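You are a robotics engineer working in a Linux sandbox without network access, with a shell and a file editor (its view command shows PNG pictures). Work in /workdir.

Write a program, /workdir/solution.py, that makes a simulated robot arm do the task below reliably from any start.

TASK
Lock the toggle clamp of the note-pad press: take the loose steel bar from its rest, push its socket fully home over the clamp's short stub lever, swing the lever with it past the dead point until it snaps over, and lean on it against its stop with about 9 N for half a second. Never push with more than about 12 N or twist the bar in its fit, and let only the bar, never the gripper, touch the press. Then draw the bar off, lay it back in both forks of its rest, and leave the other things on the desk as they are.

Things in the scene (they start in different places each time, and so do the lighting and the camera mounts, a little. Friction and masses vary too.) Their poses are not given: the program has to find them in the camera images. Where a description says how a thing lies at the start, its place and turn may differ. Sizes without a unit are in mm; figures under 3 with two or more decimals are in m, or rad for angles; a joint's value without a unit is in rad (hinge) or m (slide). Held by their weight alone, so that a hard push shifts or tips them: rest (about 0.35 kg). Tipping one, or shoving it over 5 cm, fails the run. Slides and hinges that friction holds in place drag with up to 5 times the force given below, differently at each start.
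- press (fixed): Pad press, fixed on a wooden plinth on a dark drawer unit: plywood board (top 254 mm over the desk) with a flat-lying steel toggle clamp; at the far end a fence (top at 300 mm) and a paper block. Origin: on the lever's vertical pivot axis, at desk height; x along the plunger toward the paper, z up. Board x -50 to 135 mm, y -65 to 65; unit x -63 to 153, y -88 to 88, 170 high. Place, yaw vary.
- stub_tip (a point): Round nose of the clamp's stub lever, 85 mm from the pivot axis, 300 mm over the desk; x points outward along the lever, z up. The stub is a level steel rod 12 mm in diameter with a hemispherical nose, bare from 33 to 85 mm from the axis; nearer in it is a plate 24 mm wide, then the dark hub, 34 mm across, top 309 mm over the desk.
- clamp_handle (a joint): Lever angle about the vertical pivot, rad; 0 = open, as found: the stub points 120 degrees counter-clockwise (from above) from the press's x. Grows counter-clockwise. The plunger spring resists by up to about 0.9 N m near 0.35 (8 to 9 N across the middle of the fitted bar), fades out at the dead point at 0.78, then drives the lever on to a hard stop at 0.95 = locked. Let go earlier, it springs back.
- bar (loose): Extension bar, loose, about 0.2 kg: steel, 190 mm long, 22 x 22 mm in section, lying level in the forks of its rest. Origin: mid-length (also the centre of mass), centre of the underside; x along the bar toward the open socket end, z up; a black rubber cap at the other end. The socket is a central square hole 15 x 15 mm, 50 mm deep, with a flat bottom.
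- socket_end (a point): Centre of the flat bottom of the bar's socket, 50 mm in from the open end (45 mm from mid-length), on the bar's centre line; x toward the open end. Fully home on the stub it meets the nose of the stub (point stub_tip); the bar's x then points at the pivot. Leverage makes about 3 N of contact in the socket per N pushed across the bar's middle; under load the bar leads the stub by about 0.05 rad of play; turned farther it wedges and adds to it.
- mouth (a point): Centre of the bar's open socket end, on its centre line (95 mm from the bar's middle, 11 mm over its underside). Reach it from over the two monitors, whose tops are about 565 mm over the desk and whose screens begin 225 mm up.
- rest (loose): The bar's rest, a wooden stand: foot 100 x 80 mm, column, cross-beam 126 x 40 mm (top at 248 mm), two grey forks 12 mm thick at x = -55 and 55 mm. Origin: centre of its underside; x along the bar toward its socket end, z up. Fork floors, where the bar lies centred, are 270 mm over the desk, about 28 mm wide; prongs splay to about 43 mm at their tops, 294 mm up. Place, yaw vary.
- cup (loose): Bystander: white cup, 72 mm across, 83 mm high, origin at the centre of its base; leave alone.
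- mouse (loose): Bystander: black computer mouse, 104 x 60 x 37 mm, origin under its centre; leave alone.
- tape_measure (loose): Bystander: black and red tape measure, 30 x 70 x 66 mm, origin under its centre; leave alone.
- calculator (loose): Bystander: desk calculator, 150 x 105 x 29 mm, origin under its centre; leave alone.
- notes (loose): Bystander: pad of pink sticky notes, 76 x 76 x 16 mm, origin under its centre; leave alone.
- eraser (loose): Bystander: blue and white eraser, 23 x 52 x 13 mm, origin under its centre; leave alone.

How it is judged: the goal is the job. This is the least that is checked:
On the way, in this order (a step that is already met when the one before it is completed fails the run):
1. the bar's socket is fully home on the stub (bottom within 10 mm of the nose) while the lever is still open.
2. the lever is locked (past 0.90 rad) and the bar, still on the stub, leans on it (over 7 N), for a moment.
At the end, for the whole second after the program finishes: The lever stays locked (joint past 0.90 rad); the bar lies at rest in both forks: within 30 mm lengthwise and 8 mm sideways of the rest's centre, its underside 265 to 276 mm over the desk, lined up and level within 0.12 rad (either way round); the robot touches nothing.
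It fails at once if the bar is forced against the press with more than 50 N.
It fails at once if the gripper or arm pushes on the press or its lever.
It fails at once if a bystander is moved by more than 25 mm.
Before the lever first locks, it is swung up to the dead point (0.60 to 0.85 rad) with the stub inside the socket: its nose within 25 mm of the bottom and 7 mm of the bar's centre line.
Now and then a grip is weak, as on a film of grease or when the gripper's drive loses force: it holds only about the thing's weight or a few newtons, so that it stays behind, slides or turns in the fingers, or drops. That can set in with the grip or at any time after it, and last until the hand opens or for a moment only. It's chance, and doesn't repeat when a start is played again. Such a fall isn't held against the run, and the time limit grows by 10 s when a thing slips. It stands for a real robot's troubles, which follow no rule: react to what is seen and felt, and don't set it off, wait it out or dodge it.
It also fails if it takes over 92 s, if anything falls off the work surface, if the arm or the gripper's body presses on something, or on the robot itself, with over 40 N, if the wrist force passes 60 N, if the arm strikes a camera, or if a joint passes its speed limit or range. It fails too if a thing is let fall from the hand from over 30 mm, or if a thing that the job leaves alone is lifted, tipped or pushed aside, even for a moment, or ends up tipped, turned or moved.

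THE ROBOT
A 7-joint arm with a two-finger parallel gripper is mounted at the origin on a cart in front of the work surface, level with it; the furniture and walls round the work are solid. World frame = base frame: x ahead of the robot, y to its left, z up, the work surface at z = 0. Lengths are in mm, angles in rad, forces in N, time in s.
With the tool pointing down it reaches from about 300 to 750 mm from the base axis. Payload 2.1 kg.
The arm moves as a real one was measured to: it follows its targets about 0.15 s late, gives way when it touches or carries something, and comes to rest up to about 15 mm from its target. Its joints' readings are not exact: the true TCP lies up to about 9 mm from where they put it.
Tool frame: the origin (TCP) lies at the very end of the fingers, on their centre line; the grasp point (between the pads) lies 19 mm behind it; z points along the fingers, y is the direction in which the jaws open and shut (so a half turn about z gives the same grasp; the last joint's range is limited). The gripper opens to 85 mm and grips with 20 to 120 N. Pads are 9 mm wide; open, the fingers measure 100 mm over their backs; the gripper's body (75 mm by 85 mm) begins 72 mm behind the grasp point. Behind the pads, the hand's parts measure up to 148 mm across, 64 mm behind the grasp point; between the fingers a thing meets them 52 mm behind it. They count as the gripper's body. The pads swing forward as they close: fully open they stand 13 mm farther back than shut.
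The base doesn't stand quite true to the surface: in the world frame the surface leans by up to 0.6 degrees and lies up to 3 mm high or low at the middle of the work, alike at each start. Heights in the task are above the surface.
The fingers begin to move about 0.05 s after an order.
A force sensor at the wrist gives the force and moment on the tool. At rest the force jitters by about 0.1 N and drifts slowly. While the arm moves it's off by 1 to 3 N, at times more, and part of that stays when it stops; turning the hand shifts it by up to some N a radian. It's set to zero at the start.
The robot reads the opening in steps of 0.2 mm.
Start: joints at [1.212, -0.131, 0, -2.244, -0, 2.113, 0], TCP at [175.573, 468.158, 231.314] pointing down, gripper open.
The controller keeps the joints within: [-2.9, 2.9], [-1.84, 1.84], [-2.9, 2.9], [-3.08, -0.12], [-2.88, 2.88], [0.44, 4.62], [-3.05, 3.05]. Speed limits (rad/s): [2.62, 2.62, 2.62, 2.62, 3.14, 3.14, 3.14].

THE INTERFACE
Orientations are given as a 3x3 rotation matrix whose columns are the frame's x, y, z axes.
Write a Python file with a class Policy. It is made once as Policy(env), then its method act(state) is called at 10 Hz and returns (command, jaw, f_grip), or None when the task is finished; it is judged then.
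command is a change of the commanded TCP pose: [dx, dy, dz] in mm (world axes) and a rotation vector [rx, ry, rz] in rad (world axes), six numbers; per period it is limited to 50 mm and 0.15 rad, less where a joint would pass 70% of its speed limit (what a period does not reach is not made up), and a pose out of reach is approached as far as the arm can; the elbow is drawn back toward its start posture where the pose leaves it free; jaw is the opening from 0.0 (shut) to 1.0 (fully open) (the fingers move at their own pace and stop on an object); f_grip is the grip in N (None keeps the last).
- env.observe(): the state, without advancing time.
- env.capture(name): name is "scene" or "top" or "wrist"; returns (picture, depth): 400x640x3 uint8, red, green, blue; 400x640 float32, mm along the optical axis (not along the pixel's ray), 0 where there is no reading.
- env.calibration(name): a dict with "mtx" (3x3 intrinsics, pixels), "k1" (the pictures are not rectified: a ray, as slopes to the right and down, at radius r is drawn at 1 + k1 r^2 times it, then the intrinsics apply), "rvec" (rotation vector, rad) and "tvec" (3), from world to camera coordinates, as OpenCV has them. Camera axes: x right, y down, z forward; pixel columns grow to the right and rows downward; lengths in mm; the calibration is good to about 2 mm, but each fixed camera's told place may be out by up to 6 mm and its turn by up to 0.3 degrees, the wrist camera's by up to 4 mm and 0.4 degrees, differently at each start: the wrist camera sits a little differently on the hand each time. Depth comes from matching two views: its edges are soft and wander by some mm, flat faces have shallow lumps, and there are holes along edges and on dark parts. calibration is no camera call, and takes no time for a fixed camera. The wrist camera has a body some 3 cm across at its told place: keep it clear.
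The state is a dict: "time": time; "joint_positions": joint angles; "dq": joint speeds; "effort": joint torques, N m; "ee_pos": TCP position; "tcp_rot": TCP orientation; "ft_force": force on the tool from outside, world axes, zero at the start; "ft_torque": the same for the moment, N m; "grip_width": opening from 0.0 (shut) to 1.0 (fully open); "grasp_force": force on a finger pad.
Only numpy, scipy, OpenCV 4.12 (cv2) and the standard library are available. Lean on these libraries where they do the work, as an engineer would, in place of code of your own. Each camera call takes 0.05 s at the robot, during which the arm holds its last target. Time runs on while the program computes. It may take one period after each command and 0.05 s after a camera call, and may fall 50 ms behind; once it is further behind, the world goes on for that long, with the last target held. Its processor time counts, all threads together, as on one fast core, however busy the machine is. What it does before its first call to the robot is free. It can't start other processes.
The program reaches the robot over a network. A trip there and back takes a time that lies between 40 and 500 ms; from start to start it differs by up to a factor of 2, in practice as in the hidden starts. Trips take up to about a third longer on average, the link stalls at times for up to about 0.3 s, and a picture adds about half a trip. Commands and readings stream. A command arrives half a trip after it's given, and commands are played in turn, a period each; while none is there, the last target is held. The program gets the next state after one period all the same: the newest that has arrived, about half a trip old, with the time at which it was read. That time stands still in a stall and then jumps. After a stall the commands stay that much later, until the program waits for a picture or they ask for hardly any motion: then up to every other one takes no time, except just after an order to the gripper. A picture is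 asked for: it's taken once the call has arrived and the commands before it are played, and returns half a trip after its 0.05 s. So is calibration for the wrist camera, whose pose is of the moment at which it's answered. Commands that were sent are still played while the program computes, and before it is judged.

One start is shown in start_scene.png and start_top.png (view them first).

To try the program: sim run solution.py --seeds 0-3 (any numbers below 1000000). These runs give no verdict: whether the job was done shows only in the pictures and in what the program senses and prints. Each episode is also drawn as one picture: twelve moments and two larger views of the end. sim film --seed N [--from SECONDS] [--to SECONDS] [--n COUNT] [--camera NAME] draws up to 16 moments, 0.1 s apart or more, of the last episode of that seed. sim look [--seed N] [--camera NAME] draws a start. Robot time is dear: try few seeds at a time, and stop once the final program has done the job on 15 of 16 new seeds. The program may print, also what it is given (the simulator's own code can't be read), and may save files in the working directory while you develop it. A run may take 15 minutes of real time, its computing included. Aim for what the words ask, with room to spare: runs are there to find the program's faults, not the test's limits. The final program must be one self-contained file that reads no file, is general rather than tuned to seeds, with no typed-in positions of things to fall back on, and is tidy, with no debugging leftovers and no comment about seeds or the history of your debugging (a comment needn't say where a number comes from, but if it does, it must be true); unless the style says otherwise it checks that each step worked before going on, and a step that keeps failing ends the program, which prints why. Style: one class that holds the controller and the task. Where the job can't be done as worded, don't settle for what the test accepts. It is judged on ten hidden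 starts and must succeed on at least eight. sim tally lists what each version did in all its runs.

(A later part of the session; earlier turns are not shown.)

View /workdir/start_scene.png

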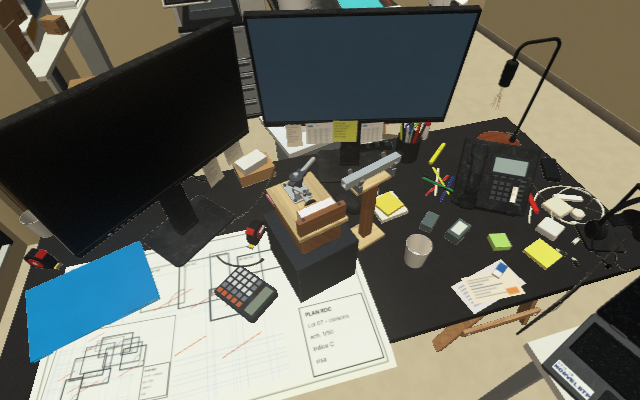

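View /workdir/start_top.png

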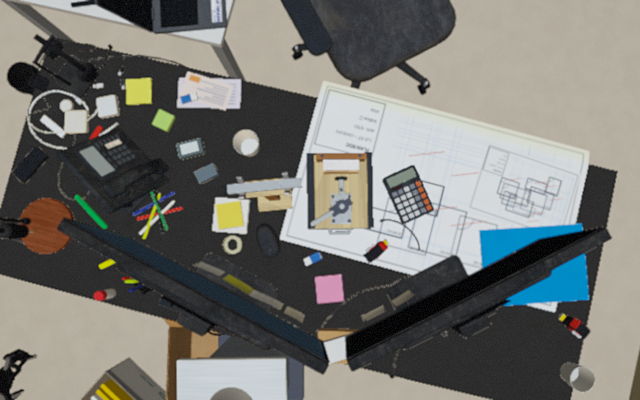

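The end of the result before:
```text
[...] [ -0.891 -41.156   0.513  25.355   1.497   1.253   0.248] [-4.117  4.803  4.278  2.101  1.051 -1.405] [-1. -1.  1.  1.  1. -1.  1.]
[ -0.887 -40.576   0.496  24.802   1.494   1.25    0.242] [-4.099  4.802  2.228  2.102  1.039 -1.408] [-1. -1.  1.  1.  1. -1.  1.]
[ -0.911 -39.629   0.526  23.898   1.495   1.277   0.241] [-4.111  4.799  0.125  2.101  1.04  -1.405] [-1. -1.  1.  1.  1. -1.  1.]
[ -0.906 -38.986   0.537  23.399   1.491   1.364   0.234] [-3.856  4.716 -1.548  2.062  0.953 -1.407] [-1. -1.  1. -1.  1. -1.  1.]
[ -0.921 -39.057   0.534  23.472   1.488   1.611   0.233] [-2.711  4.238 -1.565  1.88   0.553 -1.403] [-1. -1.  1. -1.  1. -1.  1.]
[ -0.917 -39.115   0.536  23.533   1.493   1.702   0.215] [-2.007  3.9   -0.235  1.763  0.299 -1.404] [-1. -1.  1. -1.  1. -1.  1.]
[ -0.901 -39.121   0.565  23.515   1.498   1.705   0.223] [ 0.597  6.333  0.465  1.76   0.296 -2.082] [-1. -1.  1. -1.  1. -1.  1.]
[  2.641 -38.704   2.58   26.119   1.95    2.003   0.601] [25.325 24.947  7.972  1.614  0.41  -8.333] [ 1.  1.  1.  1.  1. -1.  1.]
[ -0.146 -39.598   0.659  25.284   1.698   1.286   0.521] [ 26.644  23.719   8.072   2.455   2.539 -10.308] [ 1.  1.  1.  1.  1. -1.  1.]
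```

```bash
cd /workdir/dev; cat > v3.py <<'E'
from u import *
np.set_printoptions(precision=2,suppress=True,linewidth=170)
log,sh=pickle.load(open('../data/e1_s1.pkl','rb'))
def fingers(im,dep,cal,st):
    P=cloud(dep,cal)[dep>0];T=(P-st['ee_pos'])@st['tcp_rot']
    o=[]
    for sg in(1,-1):
        F=T[(T[:,1]*sg>30)&(T[:,1]*sg<60)&(T[:,2]>-45)&(T[:,2]<0)&(abs(T[:,0])<25)]
        o.append([len(F),np.percentile(F[:,1]*sg,3)*sg,np.median(F[:,1]),np.percentile(F[:,2],99),np.percentile(F[:,0],10),np.median(F[:,0])])
    return np.array(o).ravel()
for k in range(4):
    d=pickle.load(open(f'../data/g{k}.pkl','rb'));print(fingers(*d['wrist'],d['state']))
for t in ('over','stub130','stub80','stub80t','stub130b','bar85','bar30','barlow'):
    im,dep,cal,st=sh[t,'wrist'];P=cloud(dep,cal)[dep>0]
    print(t,fingers(im,dep,cal,st))
    D=P[abs(P[:,2])<20];print('  desk',np.median(D[:,2]))
    B=P[(abs(P[:,2]-256)<9)&(np.linalg.norm(P[:,:2]-[617,-356],axis=1)<100)]
    if len(B)>100:print('  board',np.percentile(B[:,2],[10,30,50]))
    S=P[(abs(P[:,2]-305)<10)&(np.linalg.norm(P[:,:2]-[617,-356],axis=1)<100)&(np.linalg.norm(P[:,:2]-[617,-356],axis=1)>42)&(P[:,1]>-340)&(P[:,0]<630)]
    if len(S)>100:
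        c=S.mean(0);u=np.linalg.svd(S[:,:2]-c[:2],full_matrices=False)[2][0];u*=np.sign(u[1]);a=(S[:,:2]-c[:2])@u;b=(S[:,:2]-c[:2])@[-u[1],u[0]]
        print('  stub',np.degrees(np.arctan2(u[1],u[0])),c[:2]+u*a.max(),np.percentile(b,[1,99]),np.percentile(S[:,2],[10,50,90]))
    S=P[(abs(P[:,2]-293)<5)&(np.linalg.norm(P[:,:2]-[646,-123],axis=1)<115)]
    if len(S)>100 and t[0]=='b':
        c=S.mean(0);u=np.linalg.svd(S[:,:2]-c[:2],full_matrices=False)[2][0];u*=np.sign(u[1]);a=(S[:,:2]-c[:2])@u;b=(S[:,:2]-c[:2])@[-u[1],u[0]]
        print('  bar',np.degrees(np.arctan2(u[1],u[0])),c[:2]+u*a.max(),a.max()-a.min(),np.percentile(b[abs(b)<14],[1,99]),np.percentile(S[:,2],[10,50,90]))
# cross sections
im,dep,cal,st=sh['stub80t','wrist'];P=cloud(dep,cal)
for r in (260,280,300): print(P[r,285:325,2].round(0))
print(P[238:262,297,2].round(0))
im2,dep,cal,st=sh['barlow','wrist'];P=cloud(dep,cal);h=hmap(P[...,2],240,320);h[dep==0]=0
print(P[100,270:380,2].round(0));print(P[20:380:8,325,2].round(1))
im,dep,cal,st=sh['stub80t','wrist'];P=cloud(dep,cal);h1=hmap(P[...,2],240,320);h1[dep==0]=0
z=lambda a:cv2.resize(a[220:380,230:390],None,fx=4,fy=4,interpolation=0)
cv2.imwrite('../pics/a.png',np.vstack([np.hstack([im2[...,::-1],h]),np.hstack([z(im[...,::-1]),z(h1)])]))
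E
python3 v3.py
```

View /workdir/pics/a.png

```text
[1069.     42.89   45.69   -6.58   -5.63   -1.77  926.    -41.79  -45.04   -6.38   -5.31   -1.72]
[1059.     43.29   45.71   -7.81   -7.96   -4.33  952.    -41.2   -43.76   -5.99   -8.31   -4.45]
[1110.     46.33   48.52  -11.1    -6.3    -2.49 1030.    -38.66  -41.48   -3.27   -6.71   -2.43]
[939.    42.13  44.58  -5.83  -5.73  -2.11 965.   -42.46 -45.07  -5.84  -6.54  -2.35]
over [1181.     46.18   48.35   -7.69   -6.6    -2.88  998.    -38.76  -41.48   -6.54   -6.81   -2.81]
  desk 4.104308896411816
stub130 [1176.     45.84   48.     -6.88   -6.4    -2.63 1024.    -38.86  -41.85   -3.34   -6.61   -2.59]
  desk 3.8522500837086744
  board [257.98 259.61 260.48]
  stub 117.48115314813538 [ 583.91 -301.84] [-5.63  6.37] [302.8  309.56 311.14]
stub80 [1182.     45.96   48.25   -8.52   -6.14   -2.55 1057.    -38.83  -41.71   -7.31   -6.85   -2.8 ]
  desk 3.210425918128996
  board [257.61 258.87 259.75]
  stub 132.9953165302941 [ 564.28 -287.77] [-5.4   8.29] [304.39 308.75 310.2 ]
stub80t [1120.     46.27   48.35  -11.18   -6.02   -2.34 1094.    -38.57  -41.39   -6.51   -6.77   -2.61]
  desk 5.844992022393246
  board [258.73 260.12 260.92]
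  stub 118.55378903861214 [ 581.77 -301.16] [-5.03  6.25] [304.89 309.99 311.43]
stub130b [1151.     46.32   48.7    -6.47   -6.09   -2.38 1049.    -38.51  -41.4    -4.33   -6.62   -2.58]
  desk 3.1816596097928613
  board [256.68 259.09 259.84]
  stub 117.94617988015423 [ 582.45 -301.47] [-4.9   6.39] [305.15 309.94 311.36]
bar85 [1179.     46.2    48.51   -9.11   -6.08   -2.33 1078.    -38.44  -41.49   -8.18   -6.56   -2.65]
  desk 4.146857248003483
  board [250.44 254.91 257.43]
  bar 103.69705231859903 [633.09 -42.68] 194.82453932156443 [-10.7   10.23] [293.57 295.74 297.34]
bar30 [1092.     46.3    48.73  -10.93   -6.35   -2.54 1027.    -38.46  -41.34   -5.72   -6.81   -2.52]
  desk 4.728608255566786
  bar 103.73580410688794 [632.54 -42.05] 162.66642792617762 [-10.95  10.45] [294.11 296.12 297.46]
barlow [1130.     46.28   48.83   -3.76   -6.46   -2.55 1032.    -38.71  -41.28   -6.37   -6.77   -2.66]
  desk 5.131492073363622
  bar 103.35726382642797 [631.28 -40.78] 135.70357624728297 [-11.44  10.11] [294.25 296.1  297.29]
[259. 262. 505. 505. 301. 309. 310. 310. 310. 310. 311. 311. 311. 310. 311. 310. 311. 310. 309. 309. 308. 306. 298. 505. 267. 262. 261. 260. 260. 260. 260. 260. 260.
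 261. 260. 260. 259. 260. 260. 260.]
[261. 264. 275. 294. 305. 310. 309. 310. 311. 311. 311. 311. 312. 312. 311. 312. 310. 312. 310. 310. 309. 310. 309. 306. 298. 281. 267. 261. 261. 261. 259. 260. 260.
 260. 261. 259. 261. 260. 260. 261.]
[265. 264. 264. 264. 268. 282. 298. 307. 309. 311. 312. 311. 311. 311. 312. 313. 312. 311. 311. 312. 311. 311. 310. 311. 310. 308. 306. 505. 277. 267. 264. 265. 265.
 263. 264. 264. 265. 265. 265. 265.]
[259. 259. 259. 260. 262. 270. 505. 300. 304. 307. 308. 307. 308. 309. 310. 310. 309. 311. 311. 311. 311. 312. 311. 311.]
[ 17.  15.  18.  19.  17.  18.  17.  17.  19.  19.  18.  17.  18.  17.  18.  18.  19.  18.  18.  18.  18.  19.  25.  66. 437. 437. 284. 294. 295. 296. 295. 295. 295.
 295. 295. 297. 295. 296. 296. 295. 294. 296. 296. 296. 296. 296. 295. 296. 295. 296. 295. 296. 296. 295. 297. 295. 296. 296. 296. 297. 295. 295. 295. 296. 295. 295.
 296. 295. 296. 296. 296. 296. 296. 297. 297. 295. 295. 296. 295. 296. 296. 296. 296. 296. 297. 292. 267. 437.  53.   9.   5.   4.   4.   4.   3.   3.   4.   4.   3.
   5.   5.   4.   3.   5.   5.   4.   4.   4.   4.   2.]
[ 18.4  19.   17.  292.5 296.2 295.9 296.9 293.8 297.  294.6 295.1 295.9 294.2 295.3 295.5 294.9 296.2 296.1 295.2 295.9 295.7 295.9 296.6 296.3 296.2 296.7 296.5 296.3
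 297.  296.  296.5 296.1 297.1 296.8 296.  296.8 296.7 298.1 296.8 296.6 296.1 296.7 297.4 296.3 353.6]
```

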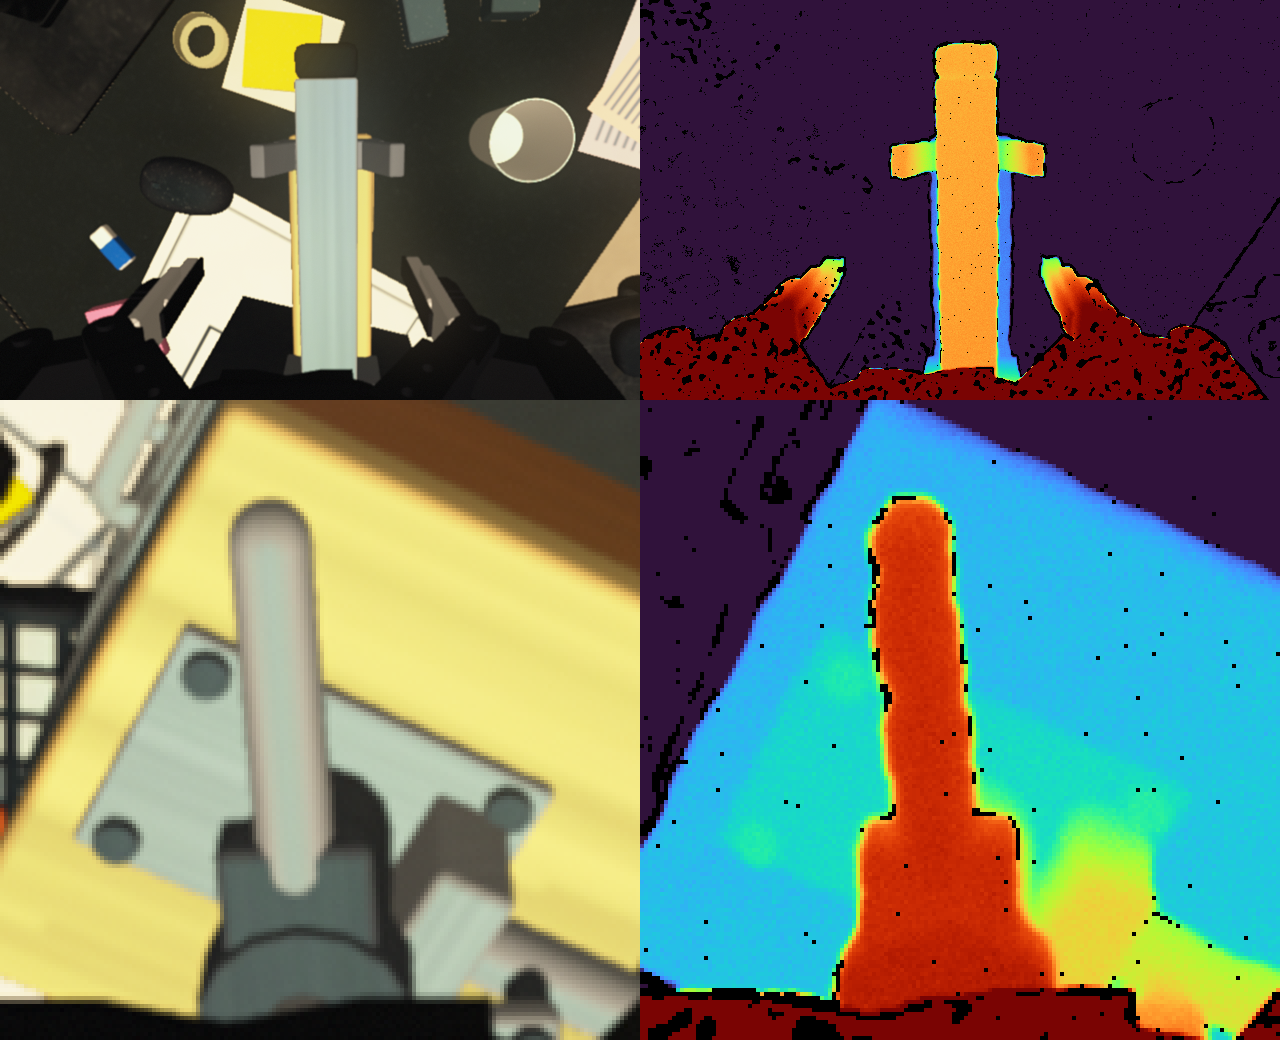

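```bash
cd /workdir; cat > solution.py <<'E'
"""Lock the note-pad press with the extension bar, then lay the bar back in its rest.

Units are mm, rad, N, N m and s. Poses are 4x4 matrices. The bar's frame lies at mid-length on
its centre line, x toward the socket, z up.
"""
from collections import deque

import cv2
import numpy as np
from scipy.interpolate import PchipInterpolator
from scipy.spatial.transform import Rotation

PERIOD = 0.1
UP = np.array([0.0, 0.0, 1.0])

# The things
BAR_HALF_LENGTH, BAR_HALF_WIDTH, SOCKET_DEPTH = 95.0, 11.0, 50.0
CAP_END = 97.0                # from mid-length to the far edge of the cap, as the depth shows it
BAR_REST_HEIGHT = 281.0
STUB_LENGTH, STUB_RADIUS, STUB_HEIGHT = 85.0, 6.0, 300.0
STUB_BEARING = np.radians(120)
PIVOT_OFFSET = 42.5           # from the middle of the board back to the pivot
HOME_RADIUS = STUB_LENGTH + BAR_HALF_LENGTH - SOCKET_DEPTH
LOCKED_ANGLE = 0.95

# The way the job is done
JAW_SPAN, GRIP_FORCE = 85.0, 100.0
HAND_TILT = 0.1               # leaning toward the socket keeps the forearm highest over the monitors
GRIP_DEPTH = 11.0             # finger tips below the bar's centre line
CARRY_RISE = 45.0             # bar's centre line over its place in the forks
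STAND_OFF = 10.0              # mouth to nose before the bar goes on and after it comes off
SEAT_FORCE, LEAN_FORCE, MAX_FORCE = 5.0, 9.0, 11.0
TRIES = 3

# Servo errors are weighed in units of 1 mm and 0.005 rad
UNIT = np.array([1, 1, 1, 0.005, 0.005, 0.005])


def pose(position=(0, 0, 0), yaw=0.0, pitch=0.0, roll=0.0):
    result = np.eye(4)
    result[:3, :3] = Rotation.from_euler("ZYX", [yaw, pitch, roll]).as_matrix()
    result[:3, 3] = position
    return result


def heading(frame):
    return np.arctan2(frame[1, 0], frame[0, 0])


def wrap(angle):
    return (angle + np.pi) % (2 * np.pi) - np.pi


def twist(goal, start):
    """The command that leads from one pose to another."""
    turn = Rotation.from_matrix(goal[:3, :3] @ start[:3, :3].T)
    return np.r_[goal[:3, 3] - start[:3, 3], turn.as_rotvec()]


def within(frame, points):
    """The points' coordinates in the frame."""
    return (points - frame[:3, 3]) @ frame[:3, :3]


def dead_zone(value, width):
    return value - np.clip(value, -width, width)


HAND_ON_BAR = pose((0, 0, -GRIP_DEPTH), pitch=HAND_TILT, roll=np.pi)


class Policy:
    """The task is a generator that yields one command per period."""

    def __init__(self, env):
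        self.env = env
        self.jaw = 1.0
        self.sent = deque([np.zeros(6)] * 10, maxlen=10)
        self.pending = np.zeros(10)
        self.tool_bias, self.wrench_zero = np.zeros(3), np.zeros(6)
        self.time = -np.inf
        self.read(env.observe())
        self.start = self.tool
        self.steps = self.task()

    def act(self, state):
        self.read(state)
        try:
            return next(self.steps, None)
        except RuntimeError as reason:
            print(f"Stopped at {self.time:.1f} s: {reason}")
            return None

    # ------------------------------------------------------------------ the task

    def task(self):
        self.calibrate()
        self.survey()
        yield from self.cross_monitors()
        yield from self.find_stub()
        yield from self.find_bar()
        yield from self.repeat(self.take_and_fit, "the bar would not go home on the stub")
        yield from self.repeat(self.lock, "the lever would not lock")
        yield from self.repeat(self.draw_off, "the bar would not come off the stub")
        yield from self.repeat(self.put_back, "the bar would not lie in its forks")
        print(f"Clamp locked and bar laid back at {self.time:.1f} s")

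    def repeat(self, step, complaint):
        for _ in range(TRIES):
            if (yield from step()):
                return
        raise RuntimeError(complaint)

    def cross_monitors(self):
        """Rise on the robot's side, swing over the monitors and come down beyond them."""
        goal = self.stub_view()
        bearing = np.arctan2(goal[1, 3], goal[0, 3])
        tall = within(pose(yaw=bearing), self.tall)
        in_way = tall[(abs(tall[:, 1]) < 70) & (tall[:, 0] < np.hypot(*goal[:2, 3]))]
        beyond, over = in_way[:, 0].max(initial=300) + 80, np.percentile(tall[:, 2], 98) + 45
        first = np.arctan2(self.tool[1, 3], self.tool[0, 3])
        vias = []
        for share, radius in ((0.3, 400), (0.7, 400), (1.0, beyond)):
            angle = first + share * (bearing - first)
            yaw = heading(self.tool) + share * (heading(goal) - heading(self.tool))
            vias.append(pose((radius * np.cos(angle), radius * np.sin(angle), over), yaw, roll=np.pi))
        yield from self.move(*vias, goal, speed=300)

    def find_stub(self):
        yield from self.settle(self.stub_view(), 3)
        self.fit_force_bias()
        for _ in range(2):
            self.lever = self.see_stub()

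    def find_bar(self):
        """Look at the whole bar from above; its place is where it has to go back to."""
        for _ in range(TRIES):
            view = self.rest @ pose((30, 0, 85)) @ HAND_ON_BAR
            yield from self.move(view)
            yield from self.settle(view, 3)
            points, shades = self.wrist_cloud()
            bar = self.fit_bar(points, within(self.tool, self.rest[:3, 3]) , side=30, height=15) if False else None
            bar = self.fit_bar(points, np.linalg.inv(self.tool) @ self.rest, side=30, height=15)
            if bar is None:
                continue
            x, y, z = within(bar, points).T
            top = (abs(y) < 7) & (abs(z - BAR_HALF_WIDTH) < 4)
            near, far = (np.median(shades[top & (abs(x - end) < 5)]) for end in (-88, 80))
            bar = self.tool @ bar
            self.rest = pose(bar[:3, 3], heading(bar) + (np.pi if near > far else 0))
            if near < far:
                return
        raise RuntimeError("the wrist camera does not find the bar and its cap")

    def take_and_fit(self):
        yield from self.repeat(self.take, "the bar keeps slipping as it is lifted")
        ready = self.on_stub(0, SOCKET_DEPTH + STAND_OFF)
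        yield from self.move(self.holding(self.at_carry_height(ready)), self.holding(ready))
        yield from self.settle(self.holding(ready), 2)
        slipped = self.slipped()
        if slipped and not self.grip_usable():
            yield from self.return_to_rest()
            return False
        if (yield from self.seat(slipped)):
            return True
        yield from self.slide_off(0)
        yield from self.return_to_rest()
        return False

    def take(self):
        """Grip the bar in its forks and lift it, looking whether it comes along."""
        yield from self.grip(self.rest)
        for rise in (10, CARRY_RISE):
            yield from self.move(self.holding(pose(rise * UP) @ self.rest), speed=60)
            yield from self.wait(0.2)
            if self.slipped():
                yield from self.lay_down()
                return False
        return True

    def seat(self, slipped=False):
        """Push the socket home, with a fresh grip if the bar has moved in the fingers."""
        for aim in ((0, 0), (0, 4), (0, -4), (4, 0), (-4, 0)):
            seated = yield from self.push_on(np.array(aim, float))
            slipped = self.slipped() or slipped
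            gap = self.lever_reading()[1]
            if seated and not slipped:
                return True
            if gap < SOCKET_DEPTH / 2:
                yield from self.regrip()
                slipped = False
            elif not self.grip_usable():
                return False
            else:
                yield from self.slide_off(0)
        return False

    def lock(self):
        leaned = yield from self.swing()
        yield from self.unload()
        angle, gap = self.lever_reading()
        slipped = self.slipped()
        if slipped:
            yield from self.regrip()
        if leaned and abs(angle - LOCKED_ANGLE) < 0.1:
            self.locked_angle = angle
            return True
        return False

    def draw_off(self):
        """Pull the bar off in two stages, so that a slip is seen while the stub still bears it."""
        for gap in (18, SOCKET_DEPTH + STAND_OFF):
            yield from self.slide_off(self.locked_angle, gap)
            if self.slipped() and self.lever_reading()[1] < SOCKET_DEPTH:
                yield from self.regrip()
                return False
        return True

    def put_back(self):
        if self.jaw > 0:
            yield from self.repeat(self.take, "the bar keeps slipping as it is lifted")
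        yield from self.return_to_rest()
        yield from self.move(self.rest @ pose((0, 0, 60)) @ HAND_ON_BAR, speed=120)
        yield from self.wait(0.3)
        bar = self.see_bar(self.rest)
        x, y, z, *turn = twist(np.linalg.inv(self.rest) @ bar, np.eye(4))
        return abs(x) < 15 and abs(y) < 6 and abs(z) < 4 and np.linalg.norm(turn) < 0.07

    # ------------------------------------------------------------------ handling the bar

    def grip(self, expected):
        """Close the fingers on the middle of the bar, which lies about where expected."""
        for _ in range(TRIES):
            self.jaw = 0.65
            if np.linalg.norm(twist(expected @ HAND_ON_BAR, self.tool)[:3]) > 50:
                yield from self.move(expected @ pose((0, 0, 30)) @ HAND_ON_BAR, speed=100)
            yield from self.wait(0.3)
            bar = self.see_bar(expected)
            goal = bar @ HAND_ON_BAR
            yield from self.move(goal, speed=50)
            yield from self.settle(goal, 1.2)
            self.jaw = 0.0
            yield from self.wait(0.8)
            if abs(self.width - 2 * BAR_HALF_WIDTH) < 4:
                self.held = np.linalg.inv(HAND_ON_BAR)
                self.slipped()
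                return
        raise RuntimeError("the fingers do not close on the bar")

    def release(self):
        self.jaw = 0.65
        yield from self.wait(0.6)

    def regrip(self):
        """Leave the bar hanging on the stub and take it anew."""
        bar = self.bar
        yield from self.release()
        yield from self.grip(bar)

    def return_to_rest(self):
        above = pose(CARRY_RISE * UP) @ self.rest
        yield from self.move(self.holding(self.at_carry_height(self.bar)), speed=80)
        yield from self.move(self.holding(above))
        yield from self.settle(self.holding(above), 2)
        self.slipped()
        yield from self.lay_down()

    def lay_down(self):
        """Lower the bar until the forks take its weight, and let go."""
        if self.bar[2, 3] > self.rest[2, 3] + 8:
            goal = self.holding(pose(6 * UP) @ self.rest)
            yield from self.move(goal, speed=50)
            yield from self.settle(goal, 1.2)
            self.tare()
            for _ in range(40):
                if self.force[2] > 1.5 or self.bar[2, 3] < self.rest[2, 3] - 3:
                    break
                command = self.servo(self.holding(self.rest))
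                command[2] = -0.8
                yield self.send(command)
        yield from self.release()

    # ------------------------------------------------------------------ working on the stub

    def on_stub(self, angle, gap=0.0):
        """The bar's pose with the lever at an angle and a gap between nose and socket bottom."""
        return self.lever @ pose(yaw=angle) @ pose((HOME_RADIUS + gap, 0, 0), np.pi)

    def lever_reading(self):
        """The bar's angle about the pivot and how far it is from home."""
        x, y, _ = within(self.lever, self.bar[:3, 3])
        return np.arctan2(y, x), np.hypot(x, y) - HOME_RADIUS

    def slide(self, line, aim, advance):
        """One period along the stub. A socket wall that is felt moves the aim away from it."""
        side_force = dead_zone((self.force @ line[:3, :3])[1:], 1.0)
        mouth = within(line, (self.bar @ [BAR_HALF_LENGTH, 0, 0, 1])[:3])
        felt = side_force != 0
        aim[felt] = mouth[1:][felt] + np.sign(side_force[felt])
        along = within(line, self.bar[:3, 3])[0]
        command = self.servo(self.holding(line @ pose((along, *aim))))
        across = command[:3] @ line[:3, 1:3] + 0.25 * side_force
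        command[:3] = line[:3, :3] @ np.r_[advance, across]
        return self.send(command)

    def push_on(self, aim):
        """Slide the socket over the stub until it bears; True if that is at the bottom."""
        line = self.on_stub(0)
        gap = self.lever_reading()[1]
        if gap > SOCKET_DEPTH:
            yield from self.settle(self.holding(line @ pose((-gap, *aim))), 1.0)
            self.tare()
        bearing = 0
        for _ in range(120):
            gap, push = self.lever_reading()[1], -self.force @ line[:3, 0]
            bearing = bearing + 1 if push > SEAT_FORCE - 1 else 0
            if bearing >= (3 if gap < 5 else 10) or gap < -6:
                break
            pace = 1.0 if gap < 5 or gap > SOCKET_DEPTH - 6 else 2.0
            yield self.slide(line, aim, np.clip(0.3 * (SEAT_FORCE - push), -1, pace))
        yield from self.wait(0.1)
        return abs(gap) < 5 and bearing > 0

    def slide_off(self, angle, gap=SOCKET_DEPTH + STAND_OFF):
        """Draw the bar back along the stub until there is the given gap."""
        line = self.on_stub(angle)
        aim = within(line, self.bar[:3, 3])[1:]
        for _ in range(100):
            left = gap - self.lever_reading()[1]
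            if left < 2:
                yield from self.wait(0.2)
                return
            pull = self.force @ line[:3, 0]
            yield self.slide(line, aim, -np.clip(0.4 * (8 - pull), -1, min(2.5, 0.5 + left / 4)))
        raise RuntimeError("the bar is stuck on the stub")

    def turn(self, advance):
        """One period round the pivot, giving way to all but the force across the bar."""
        angle, gap = self.lever_reading()
        line = self.on_stub(angle)
        inward, _, upward = self.force @ line[:3, :3]
        command = self.servo(self.holding(line))
        give = 0.25 * dead_zone(np.array([inward + 0.5, upward]), 0.5)
        command[:3] = line[:3, :3] @ [give[0], -advance, give[1]]
        command[5] = advance / (HOME_RADIUS + gap) + 0.015 * dead_zone(self.moment[2], 0.02)
        return self.send(command)

    def push_across(self):
        return self.force @ self.on_stub(self.lever_reading()[0])[:3, 1]

    def swing(self):
        """Swing the lever over its dead point and lean on the stop; True if that was felt."""
        leaning = 0
        for _ in range(200):
            angle, push = self.lever_reading()[0], self.push_across()
            if angle > LOCKED_ANGLE + 0.18:
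                return False
            if angle < LOCKED_ANGLE - 0.08:
                advance = np.clip(0.8 * (MAX_FORCE - push), -1, 2.2)
            else:
                advance = np.clip(0.25 * (LEAN_FORCE - push), -1, 1.3)
                leaning = leaning + self.fresh if abs(push - LEAN_FORCE) < 0.8 else 0
            if leaning > 6:
                return True
            yield self.turn(advance)
        return False

    def unload(self):
        """Ease off until the bar sits loose on the stub."""
        for _ in range(80):
            push = self.push_across()
            if abs(push) < 0.8:
                break
            yield self.turn(-np.sign(push) * np.clip(0.3 * abs(push), 0.7, 2.5))
        yield from self.wait(0.2)

    # ------------------------------------------------------------------ seeing

    def cloud(self, name, camera):
        """A camera's depth picture as points in the frame that its calibration refers to."""
        picture, depth = self.env.capture(name)
        self.sent.extend([np.zeros(6)] * 2)
        self.read(self.env.observe())
        rays, turn, place = camera
        return (rays * depth[..., None]) @ turn + place, depth > 0, picture

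    def camera(self, name, frame):
        """Pixel rays, orientation and place of a camera, in the given frame."""
        told = self.env.calibration(name)
        pixels = np.mgrid[:640, :400].T.reshape(-1, 1, 2).astype(np.float32)
        slopes = cv2.undistortPoints(pixels, told["mtx"], np.array([told["k1"], 0, 0, 0]))
        rays = np.dstack([slopes.reshape(400, 640, 2), np.ones((400, 640), np.float32)])
        turn = Rotation.from_rotvec(told["rvec"]).as_matrix()
        place = within(frame, -told["tvec"] @ turn)
        return rays, (turn @ frame[:3, :3]).astype(np.float32), place.astype(np.float32)

    def wrist_cloud(self):
        """What the wrist camera sees near the hand: points in the tool frame and their brightness."""
        points, valid, picture = self.cloud("wrist", self.wrist)
        valid &= points[..., 2] < 200
        return points[valid], picture[..., 1][valid]

    def calibrate(self):
        """Centre the wrist camera's view on the open fingers, and time the link."""
        self.wrist = self.camera("wrist", self.tool)
        self.wrist_cloud()
        asked = self.time
        x, y, z = self.wrist_cloud()[0].T
        trip = max(self.time - asked - 0.05, 0) / 1.5
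        lag = 1.4 + min(trip, 0.5) / PERIOD
        self.pending = np.clip((lag + 0.5 - np.arange(10)[::-1]) / 2, 0, 1)
        tips = (abs(x) < 25) & (abs(z + 25) < 20) & (abs(abs(y) - 45) < 15)
        self.wrist[2][1] -= (np.percentile(y[tips & (y > 0)], 5) + np.percentile(y[tips & (y < 0)], 95)) / 2

    def survey(self):
        """Find the press and the bar roughly, by their outlines at working height."""
        camera = self.camera("top", np.eye(4))
        for _ in range(TRIES):
            points, valid, _ = self.cloud("top", camera)
            self.tall = points[valid & (points[..., 2] > 450)]
            count, labels = cv2.connectedComponents((valid & (abs(points[..., 2] - 280) < 45)).astype(np.uint8))
            sizes = np.bincount(labels.ravel())
            press = bar = None
            for label in np.flatnonzero(sizes[1:] > 200) + 1:
                blob = points[labels == label]
                centre, size, angle = cv2.minAreaRect(blob[:, :2].copy())
                if not 160 < max(size) < 220 or np.linalg.norm(self.tall[:, :2] - centre, axis=1).min() < 60:
                    continue
                if 110 < min(size) < 165:
                    press = pose((*centre, 0), np.radians(angle + 90 * (size[0] < size[1])))
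                    x, _, z = within(press, blob).T
                    if z[x > 60].mean() < z[x < -60].mean():
                        press = press @ pose(yaw=np.pi)
                elif 15 < min(size) < 75:
                    top = blob[blob[:, 2] > np.median(blob[:, 2]), :2]
                    dx, dy, x, y = cv2.fitLine(top.copy(), cv2.DIST_L2, 0, 0.01, 0.01).ravel()
                    bar = pose((x, y, BAR_REST_HEIGHT), np.arctan2(dy, dx))
            if press is not None and bar is not None:
                self.lever = press @ pose((-PIVOT_OFFSET, 0, STUB_HEIGHT), STUB_BEARING)
                self.rest = bar @ pose(yaw=np.pi * (bar[:3, 0] @ self.lever[:3, 0] > 0))
                return
        raise RuntimeError("the top camera does not show both the press and the bar")

    def stub_view(self):
        return self.lever @ pose((75, 0, 50), np.pi) @ HAND_ON_BAR

    def see_stub(self):
        """The lever's frame: on the pivot at the stub's height, x along the stub."""
        points = within(np.linalg.inv(self.tool), self.wrist_cloud()[0])
        lever = self.lever
        for side, height in ((25, 16), (10, 6), (10, 6)):
            x, y, z = within(lever, points).T
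            rod = (x > 42) & (x < 110) & (abs(y) < side) & (abs(z - STUB_RADIUS + 1) < height)
            if rod.sum() < 300:
                raise RuntimeError("the wrist camera does not find the stub")
            nose = np.percentile(x[rod], 99.7)
            shank = rod & (x < nose - 6) & (x > nose - 48)
            slope, offset = np.polyfit(x[shank], y[shank], 1)
            crest = np.median(z[shank & (abs(y - slope * x - offset) < 2.5)])
            tip = pose((nose, slope * nose + offset, crest - STUB_RADIUS), np.arctan(slope))
            lever = lever @ tip @ pose((-STUB_LENGTH, 0, 0))
        return lever

    @staticmethod
    def fit_bar(points, guess, side, height):
        """The bar's pose from its top face and cap end, searched for round a guess; None if not there."""
        x, y, z = (local := within(guess, points)).T
        near = local[(abs(x) < 140) & (abs(y) < side) & (abs(z - BAR_HALF_WIDTH) < height)]
        if len(near) < 500:
            return None
        line = cv2.fitLine(near[::5].astype(np.float32), cv2.DIST_L1, 0, 0.01, 0.01).ravel()
        dx, dy, dz = line[:3] * np.sign(line[0])
        face = guess @ pose(line[3:], np.arctan2(dy, dx), -np.arcsin(dz))
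        for band in (5, 3):
            x, y, z = within(face, points).T
            top = (abs(x) < 140) & (abs(y) < 15) & (abs(z) < band)
            core = top & (abs(y) < 7)
            if core.sum() < 500 or np.ptp(x[core]) < 40:
                return None
            (yaw, shift), (climb, rise) = np.polyfit(x[top], y[top], 1), np.polyfit(x[core], z[core], 1)
            face = face @ pose((0, shift, rise), yaw, -climb)
        return face @ pose((np.percentile(x[core], 0.3) + CAP_END, 0, -BAR_HALF_WIDTH))

    def see_bar(self, expected):
        """The pose of the bar where it lies or hangs."""
        for _ in range(TRIES):
            points = self.wrist_cloud()[0]
            bar = self.fit_bar(points, np.linalg.inv(self.tool) @ expected, side=20, height=20)
            if bar is not None:
                bar = self.tool @ bar
                return pose(bar[:3, 3], heading(bar), -np.arcsin(bar[2, 0]))
        raise RuntimeError("the bar is not where it was left")

    def slipped(self):
        """Measure the bar's place in the hand anew; True if it has changed."""
        seen = self.fit_bar(self.wrist_cloud()[0], self.held, side=6, height=50)
        if seen is None:
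            raise RuntimeError("the bar has dropped out of the hand")
        before = self.held
        self.held = pose((seen[0, 3], 0, seen[2, 3]), 0, -np.arcsin(seen[2, 0]), np.pi)
        change = twist(self.held, before)
        return np.linalg.norm(change[:3]) > 3 or abs(change[4]) > 0.05

    def grip_usable(self):
        change = twist(self.held, np.linalg.inv(HAND_ON_BAR))
        return abs(change[0]) < 15 and abs(change[2]) < 8 and abs(change[4]) < 0.12

    # ------------------------------------------------------------------ feeling

    def read(self, state):
        self.fresh = state["time"] > self.time
        self.time = state["time"]
        self.tool = np.eye(4)
        self.tool[:3, :3], self.tool[:3, 3] = state["tcp_rot"], state["ee_pos"]
        self.width = state["grip_width"] * JAW_SPAN
        self.wrench = np.r_[state["ft_force"] - self.tool[:3, :3] @ self.tool_bias, state["ft_torque"]]

    @property
    def force(self):
        return (self.wrench - self.wrench_zero)[:3]

    @property
    def moment(self):
        return (self.wrench - self.wrench_zero)[3:]

    def tare(self):
        self.wrench_zero = self.wrench

    def fit_force_bias(self):
        """The sensor has an offset that turns with the hand; the turn since the start reveals it."""
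        turned = (self.tool - self.start)[:2, :2]
        self.tool_bias[:2] = np.linalg.lstsq(turned, self.wrench[:2], rcond=0.1)[0]

    # ------------------------------------------------------------------ moving

    @property
    def bar(self):
        return self.tool @ self.held

    def holding(self, bar):
        """The tool pose that brings the held bar to a pose."""
        return bar @ np.linalg.inv(self.held)

    def at_carry_height(self, bar):
        return pose((*bar[:2, 3], self.rest[2, 3] + CARRY_RISE), heading(bar))

    def send(self, command):
        """While the link stalls nothing new is known, so the arm is held."""
        command = command * self.fresh
        self.sent.append(command)
        return command, self.jaw, GRIP_FORCE

    def wait(self, duration):
        for _ in range(round(duration / PERIOD)):
            yield self.send(np.zeros(6))

    def error(self, goal):
        """What will be left of the way to a goal once the commands under way are played."""
        return twist(goal, self.tool) - self.pending @ np.array(self.sent)

    def servo(self, goal):
        """Correction toward a goal; small errors get extra gain to work through the joints' friction."""
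        error = self.error(goal) / UNIT
        return (0.35 * np.clip(error, -6, 6) + 0.3 * np.tanh(2 * error)) * UNIT

    def settle(self, goal, tolerance):
        for _ in range(25):
            if np.abs(twist(goal, self.tool) / UNIT).max() < tolerance and np.abs(self.error(goal) / UNIT).max() < 1.5 * tolerance:
                break
            yield self.send(self.servo(goal))
        if np.linalg.norm(twist(goal, self.tool)[:3]) > tolerance + 5:
            raise RuntimeError("the arm does not reach its target")
        yield from self.wait(0.2)

    def move(self, *goals, speed=150.0):
        """Follow a smooth path through the goals. Yaw is counted from the arm's own bearing,
        which keeps the last joint within its range."""
        knots = []
        for frame in (self.tool, *goals):
            yaw, pitch, roll = Rotation.from_matrix(frame[:3, :3]).as_euler("ZYX")
            bearing = np.arctan2(frame[1, 3], frame[0, 3])
            knots.append([*frame[:3, 3], bearing + wrap(yaw - bearing), pitch, roll % (2 * np.pi)])
        legs = np.linalg.norm(np.diff(knots, axis=0) * [1, 1, 1, 150, 150, 150], axis=1) + 1e-6
        path = PchipInterpolator(np.r_[0, np.cumsum(legs)] / legs.sum(), knots)
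        count = int(1.3 * legs.sum() / speed / PERIOD) + 3
        last = self.tool
        for share in np.arange(1, count + 1) / count:
            point = path(share * share * (3 - 2 * share))
            goal = pose(point[:3], *point[3:])
            while not self.fresh:
                yield self.send(np.zeros(6))
            yield self.send(twist(goal, last) + 0.15 * self.error(last))
            last = goal
E
sed -i '/if False else None/d' solution.py
cat > dev/logger.py <<'E'

import pickle, os, sys
_Base = Policy
class _Env:
    def __init__(s, env, owner): s.e=env; s.o=owner
    def observe(s): return s.e.observe()
    def calibration(s,n):
        c=s.e.calibration(n); s.o.cals[n]=c; return c
    def capture(s,n):
        r=s.e.capture(n); s.o.shots.append((n,s.e.observe(),r[0],r[1].astype(np.float32),s.o.phase())); return r
class Policy(_Base):
    def __init__(s, env):
        s.log=[]; s.shots=[]; s.cals={}; s.last=''; s.name=None
        _Base.__init__(s,_Env(env,s))
    def phase(s):
        g=s.steps; n=[]
        while g is not None and hasattr(g,'gi_code'):
            if g.gi_code.co_name not in('task','repeat'): n.append(g.gi_code.co_name)
            g=g.gi_yieldfrom
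        return '/'.join(n)
    def dump(s):
        if s.name is None: s.name='%d'%abs(s.cals['top']['tvec'][0]*1000); print('log',s.name)
        pickle.dump(dict(log=s.log,cals=s.cals,lever=s.lever,rest=s.rest),open('/workdir/data/r%s.pkl'%s.name,'wb'))
    def act(s, st):
        r=_Base.act(s,st); ph=s.phase() if r is not None else 'end'
        h=hasattr(s,'held')
        s.log.append(dict(st=st,ph=ph,u=None if r is None else r[0],jaw=s.jaw,F=s.force,M=s.moment,lr=s.lever_reading() if h else None,bar=s.bar if h else None,lever=s.lever))
        if r is None or len(s.log)%25==0: s.dump()
        if r is None: pickle.dump(s.shots,open('/workdir/data/s%s.pkl'%s.name,'wb'))
        return r
    def slipped(s,*a,**k):
        b=s.held
        r=_Base.slipped(s,*a,**k); c=twist(s.held,b)
        if r or VERBOSE: print('%.1f held'%s.time,s.held[[0,2],3].round(1),'d',c[[0,2]].round(1),c[4].round(3),'w %.1f'%s.width,'SLIP' if r else '')
        return r
VERBOSE=True
E
cat > dev/mk.sh <<'E'
cd /workdir; cat solution.py dev/logger.py $1 > dev/run.py
E
cat > dev/off.py <<'E'
import sys; sys.path.insert(0,'..')
from solution import *
import pickle,time
np.set_printoptions(precision=3,suppress=True,linewidth=170)
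log,sh=pickle.load(open('../data/e1_s1.pkl','rb'))
class Env:
    tag='start'
    def observe(s): return sh[s.tag,'top' if s.tag=='start' else 'wrist'][3]
    def capture(s,n): return sh[s.tag,n][:2]
    def calibration(s,n): return sh[s.tag,n][2]
e=Env();e.tag='over';p=Policy(e);t=time.time();p.calibrate();print(p.wrist[2],p.pending,time.time()-t)
e.tag='start';t=time.time();p.survey();print(p.lever[:3,3],heading(p.lever),p.rest[:3,3],heading(p.rest),time.time()-t);L=p.lever
for e.tag in('stub130','stub80','stub80t','stub130b'):
    p.read(e.observe());p.lever=L;t=time.time();l=p.see_stub();print(l[:3,3],(l@[85,0,0,1])[:3],heading(l),time.time()-t)
for e.tag in('bar85','bar30','barlow'):
    t=time.time();b=p.see_bar(p.rest);print(b[:3,3],heading(b),b[2,0],time.time()-t)
    x,y,z=within(np.linalg.inv(p.tool)@b,p.wrist_cloud()[0]).T;c=(abs(y)<7)&(abs(z-11)<3);print(np.percentile(x[c],[.3,99.7]))
for k in range(4):
    d=pickle.load(open(f'../data/g{k}.pkl','rb'));sh['start','top']=d['top']+(d['state'],);e.tag='start';p.survey();print(p.lever[:3,3],heading(p.lever),p.rest[:3,3],heading(p.rest))
    from kin import ik,clear2
    qs=np.array([-0.34,0.42,-0.13,-1.08,0.17,1.37,0.79])
    for G in (p.stub_view(),p.rest@pose((30,0,85))@HAND_ON_BAR,p.rest@HAND_ON_BAR,p.on_stub(0,60)@HAND_ON_BAR,p.on_stub(.5)@HAND_ON_BAR,p.on_stub(.95,60)@HAND_ON_BAR):
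        q=ik(G[:3,3],G[:3,:3],qs,0);print('   ',clear2(q),q[3].round(2),end='')
    print()
E
cd dev; python3 off.py
```

```text
[ -75.036   -8.941 -172.58 ] [0.   0.   0.   0.   0.   0.   0.   0.   0.45 0.95] 0.06938481330871582
[ 617.34  -356.436  300.   ] 2.023988047390334 [ 646.364 -123.061  281.   ] -1.3573461771011353 0.056504011154174805
[ 628.197 -375.677  306.083] [ 586.392 -301.668  306.083] 2.0849759952731177 0.01945638656616211
[ 627.79  -374.591  304.967] [ 584.669 -301.341  304.967] 2.1028591228805054 0.019596099853515625
[ 627.998 -372.941  305.926] [ 584.61  -299.848  305.926] 2.1064974629678606 0.026136398315429688
[ 625.463 -375.007  305.827] [ 585.599 -299.935  305.827] 2.0589364476516545 0.021576881408691406
[ 660.233 -138.307  285.763] -1.3305554139434779 0.02366224382307308 0.02042675018310547
[-97.03   89.579]
[ 659.788 -136.68   286.365] -1.3300440082245129 0.022591061813251448 0.022123098373413086
[-97.002  55.214]
[ 658.834 -135.518  286.493] -1.3293831105991263 0.02322057244647032 0.025393962860107422
[-96.928  22.429]
[ 615.8   -348.935  300.   ] 1.8829138797041665 [ 661.58  -165.308  281.   ] -1.5137979984283447
    [ 37. 133. 212.] -1.26    [ 24. 183. 248.] -1.01    [ -1. 145. 232.] -1.37    [ 14.  75. 130.] -1.77    [ 18. 101. 125.] -1.72    [ 6. 39. 60.] -1.95
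[ 600.124 -363.391  300.   ] 2.0235125399777005 [683.745 -70.961 281.   ] -1.5094504356384277
    [ 41. 117. 193.] -1.33    [ 27. 149. 223.] -1.03    [ -5. 112. 207.] -1.36    [ 11.  60. 100.] -1.87    [ 17.  86. 112.] -1.75    [ 5. 30. 43.] -1.94
[ 617.861 -356.481  300.   ] 2.0245658201888266 [ 646.906 -122.286  281.   ] -1.3517773151397705
    [ 37. 129. 205.] -1.25    [ 37. 156. 211.] -1.15    [  2. 113. 191.] -1.48    [ 13.  69. 112.] -1.82    [ 19.  97. 124.] -1.7    [ 8. 42. 62.] -1.9
[ 628.293 -350.851  300.   ] 1.8328701533443785 [ 663.447 -128.825  281.   ] -1.2584420442581177
    [ 30. 142. 229.] -1.17    [ 20. 172. 226.] -0.95    [ -1. 130. 205.] -1.37    [ 16.  90. 150.] -1.69    [ 19. 116. 140.] -1.66    [ 9. 50. 71.] -1.91
```

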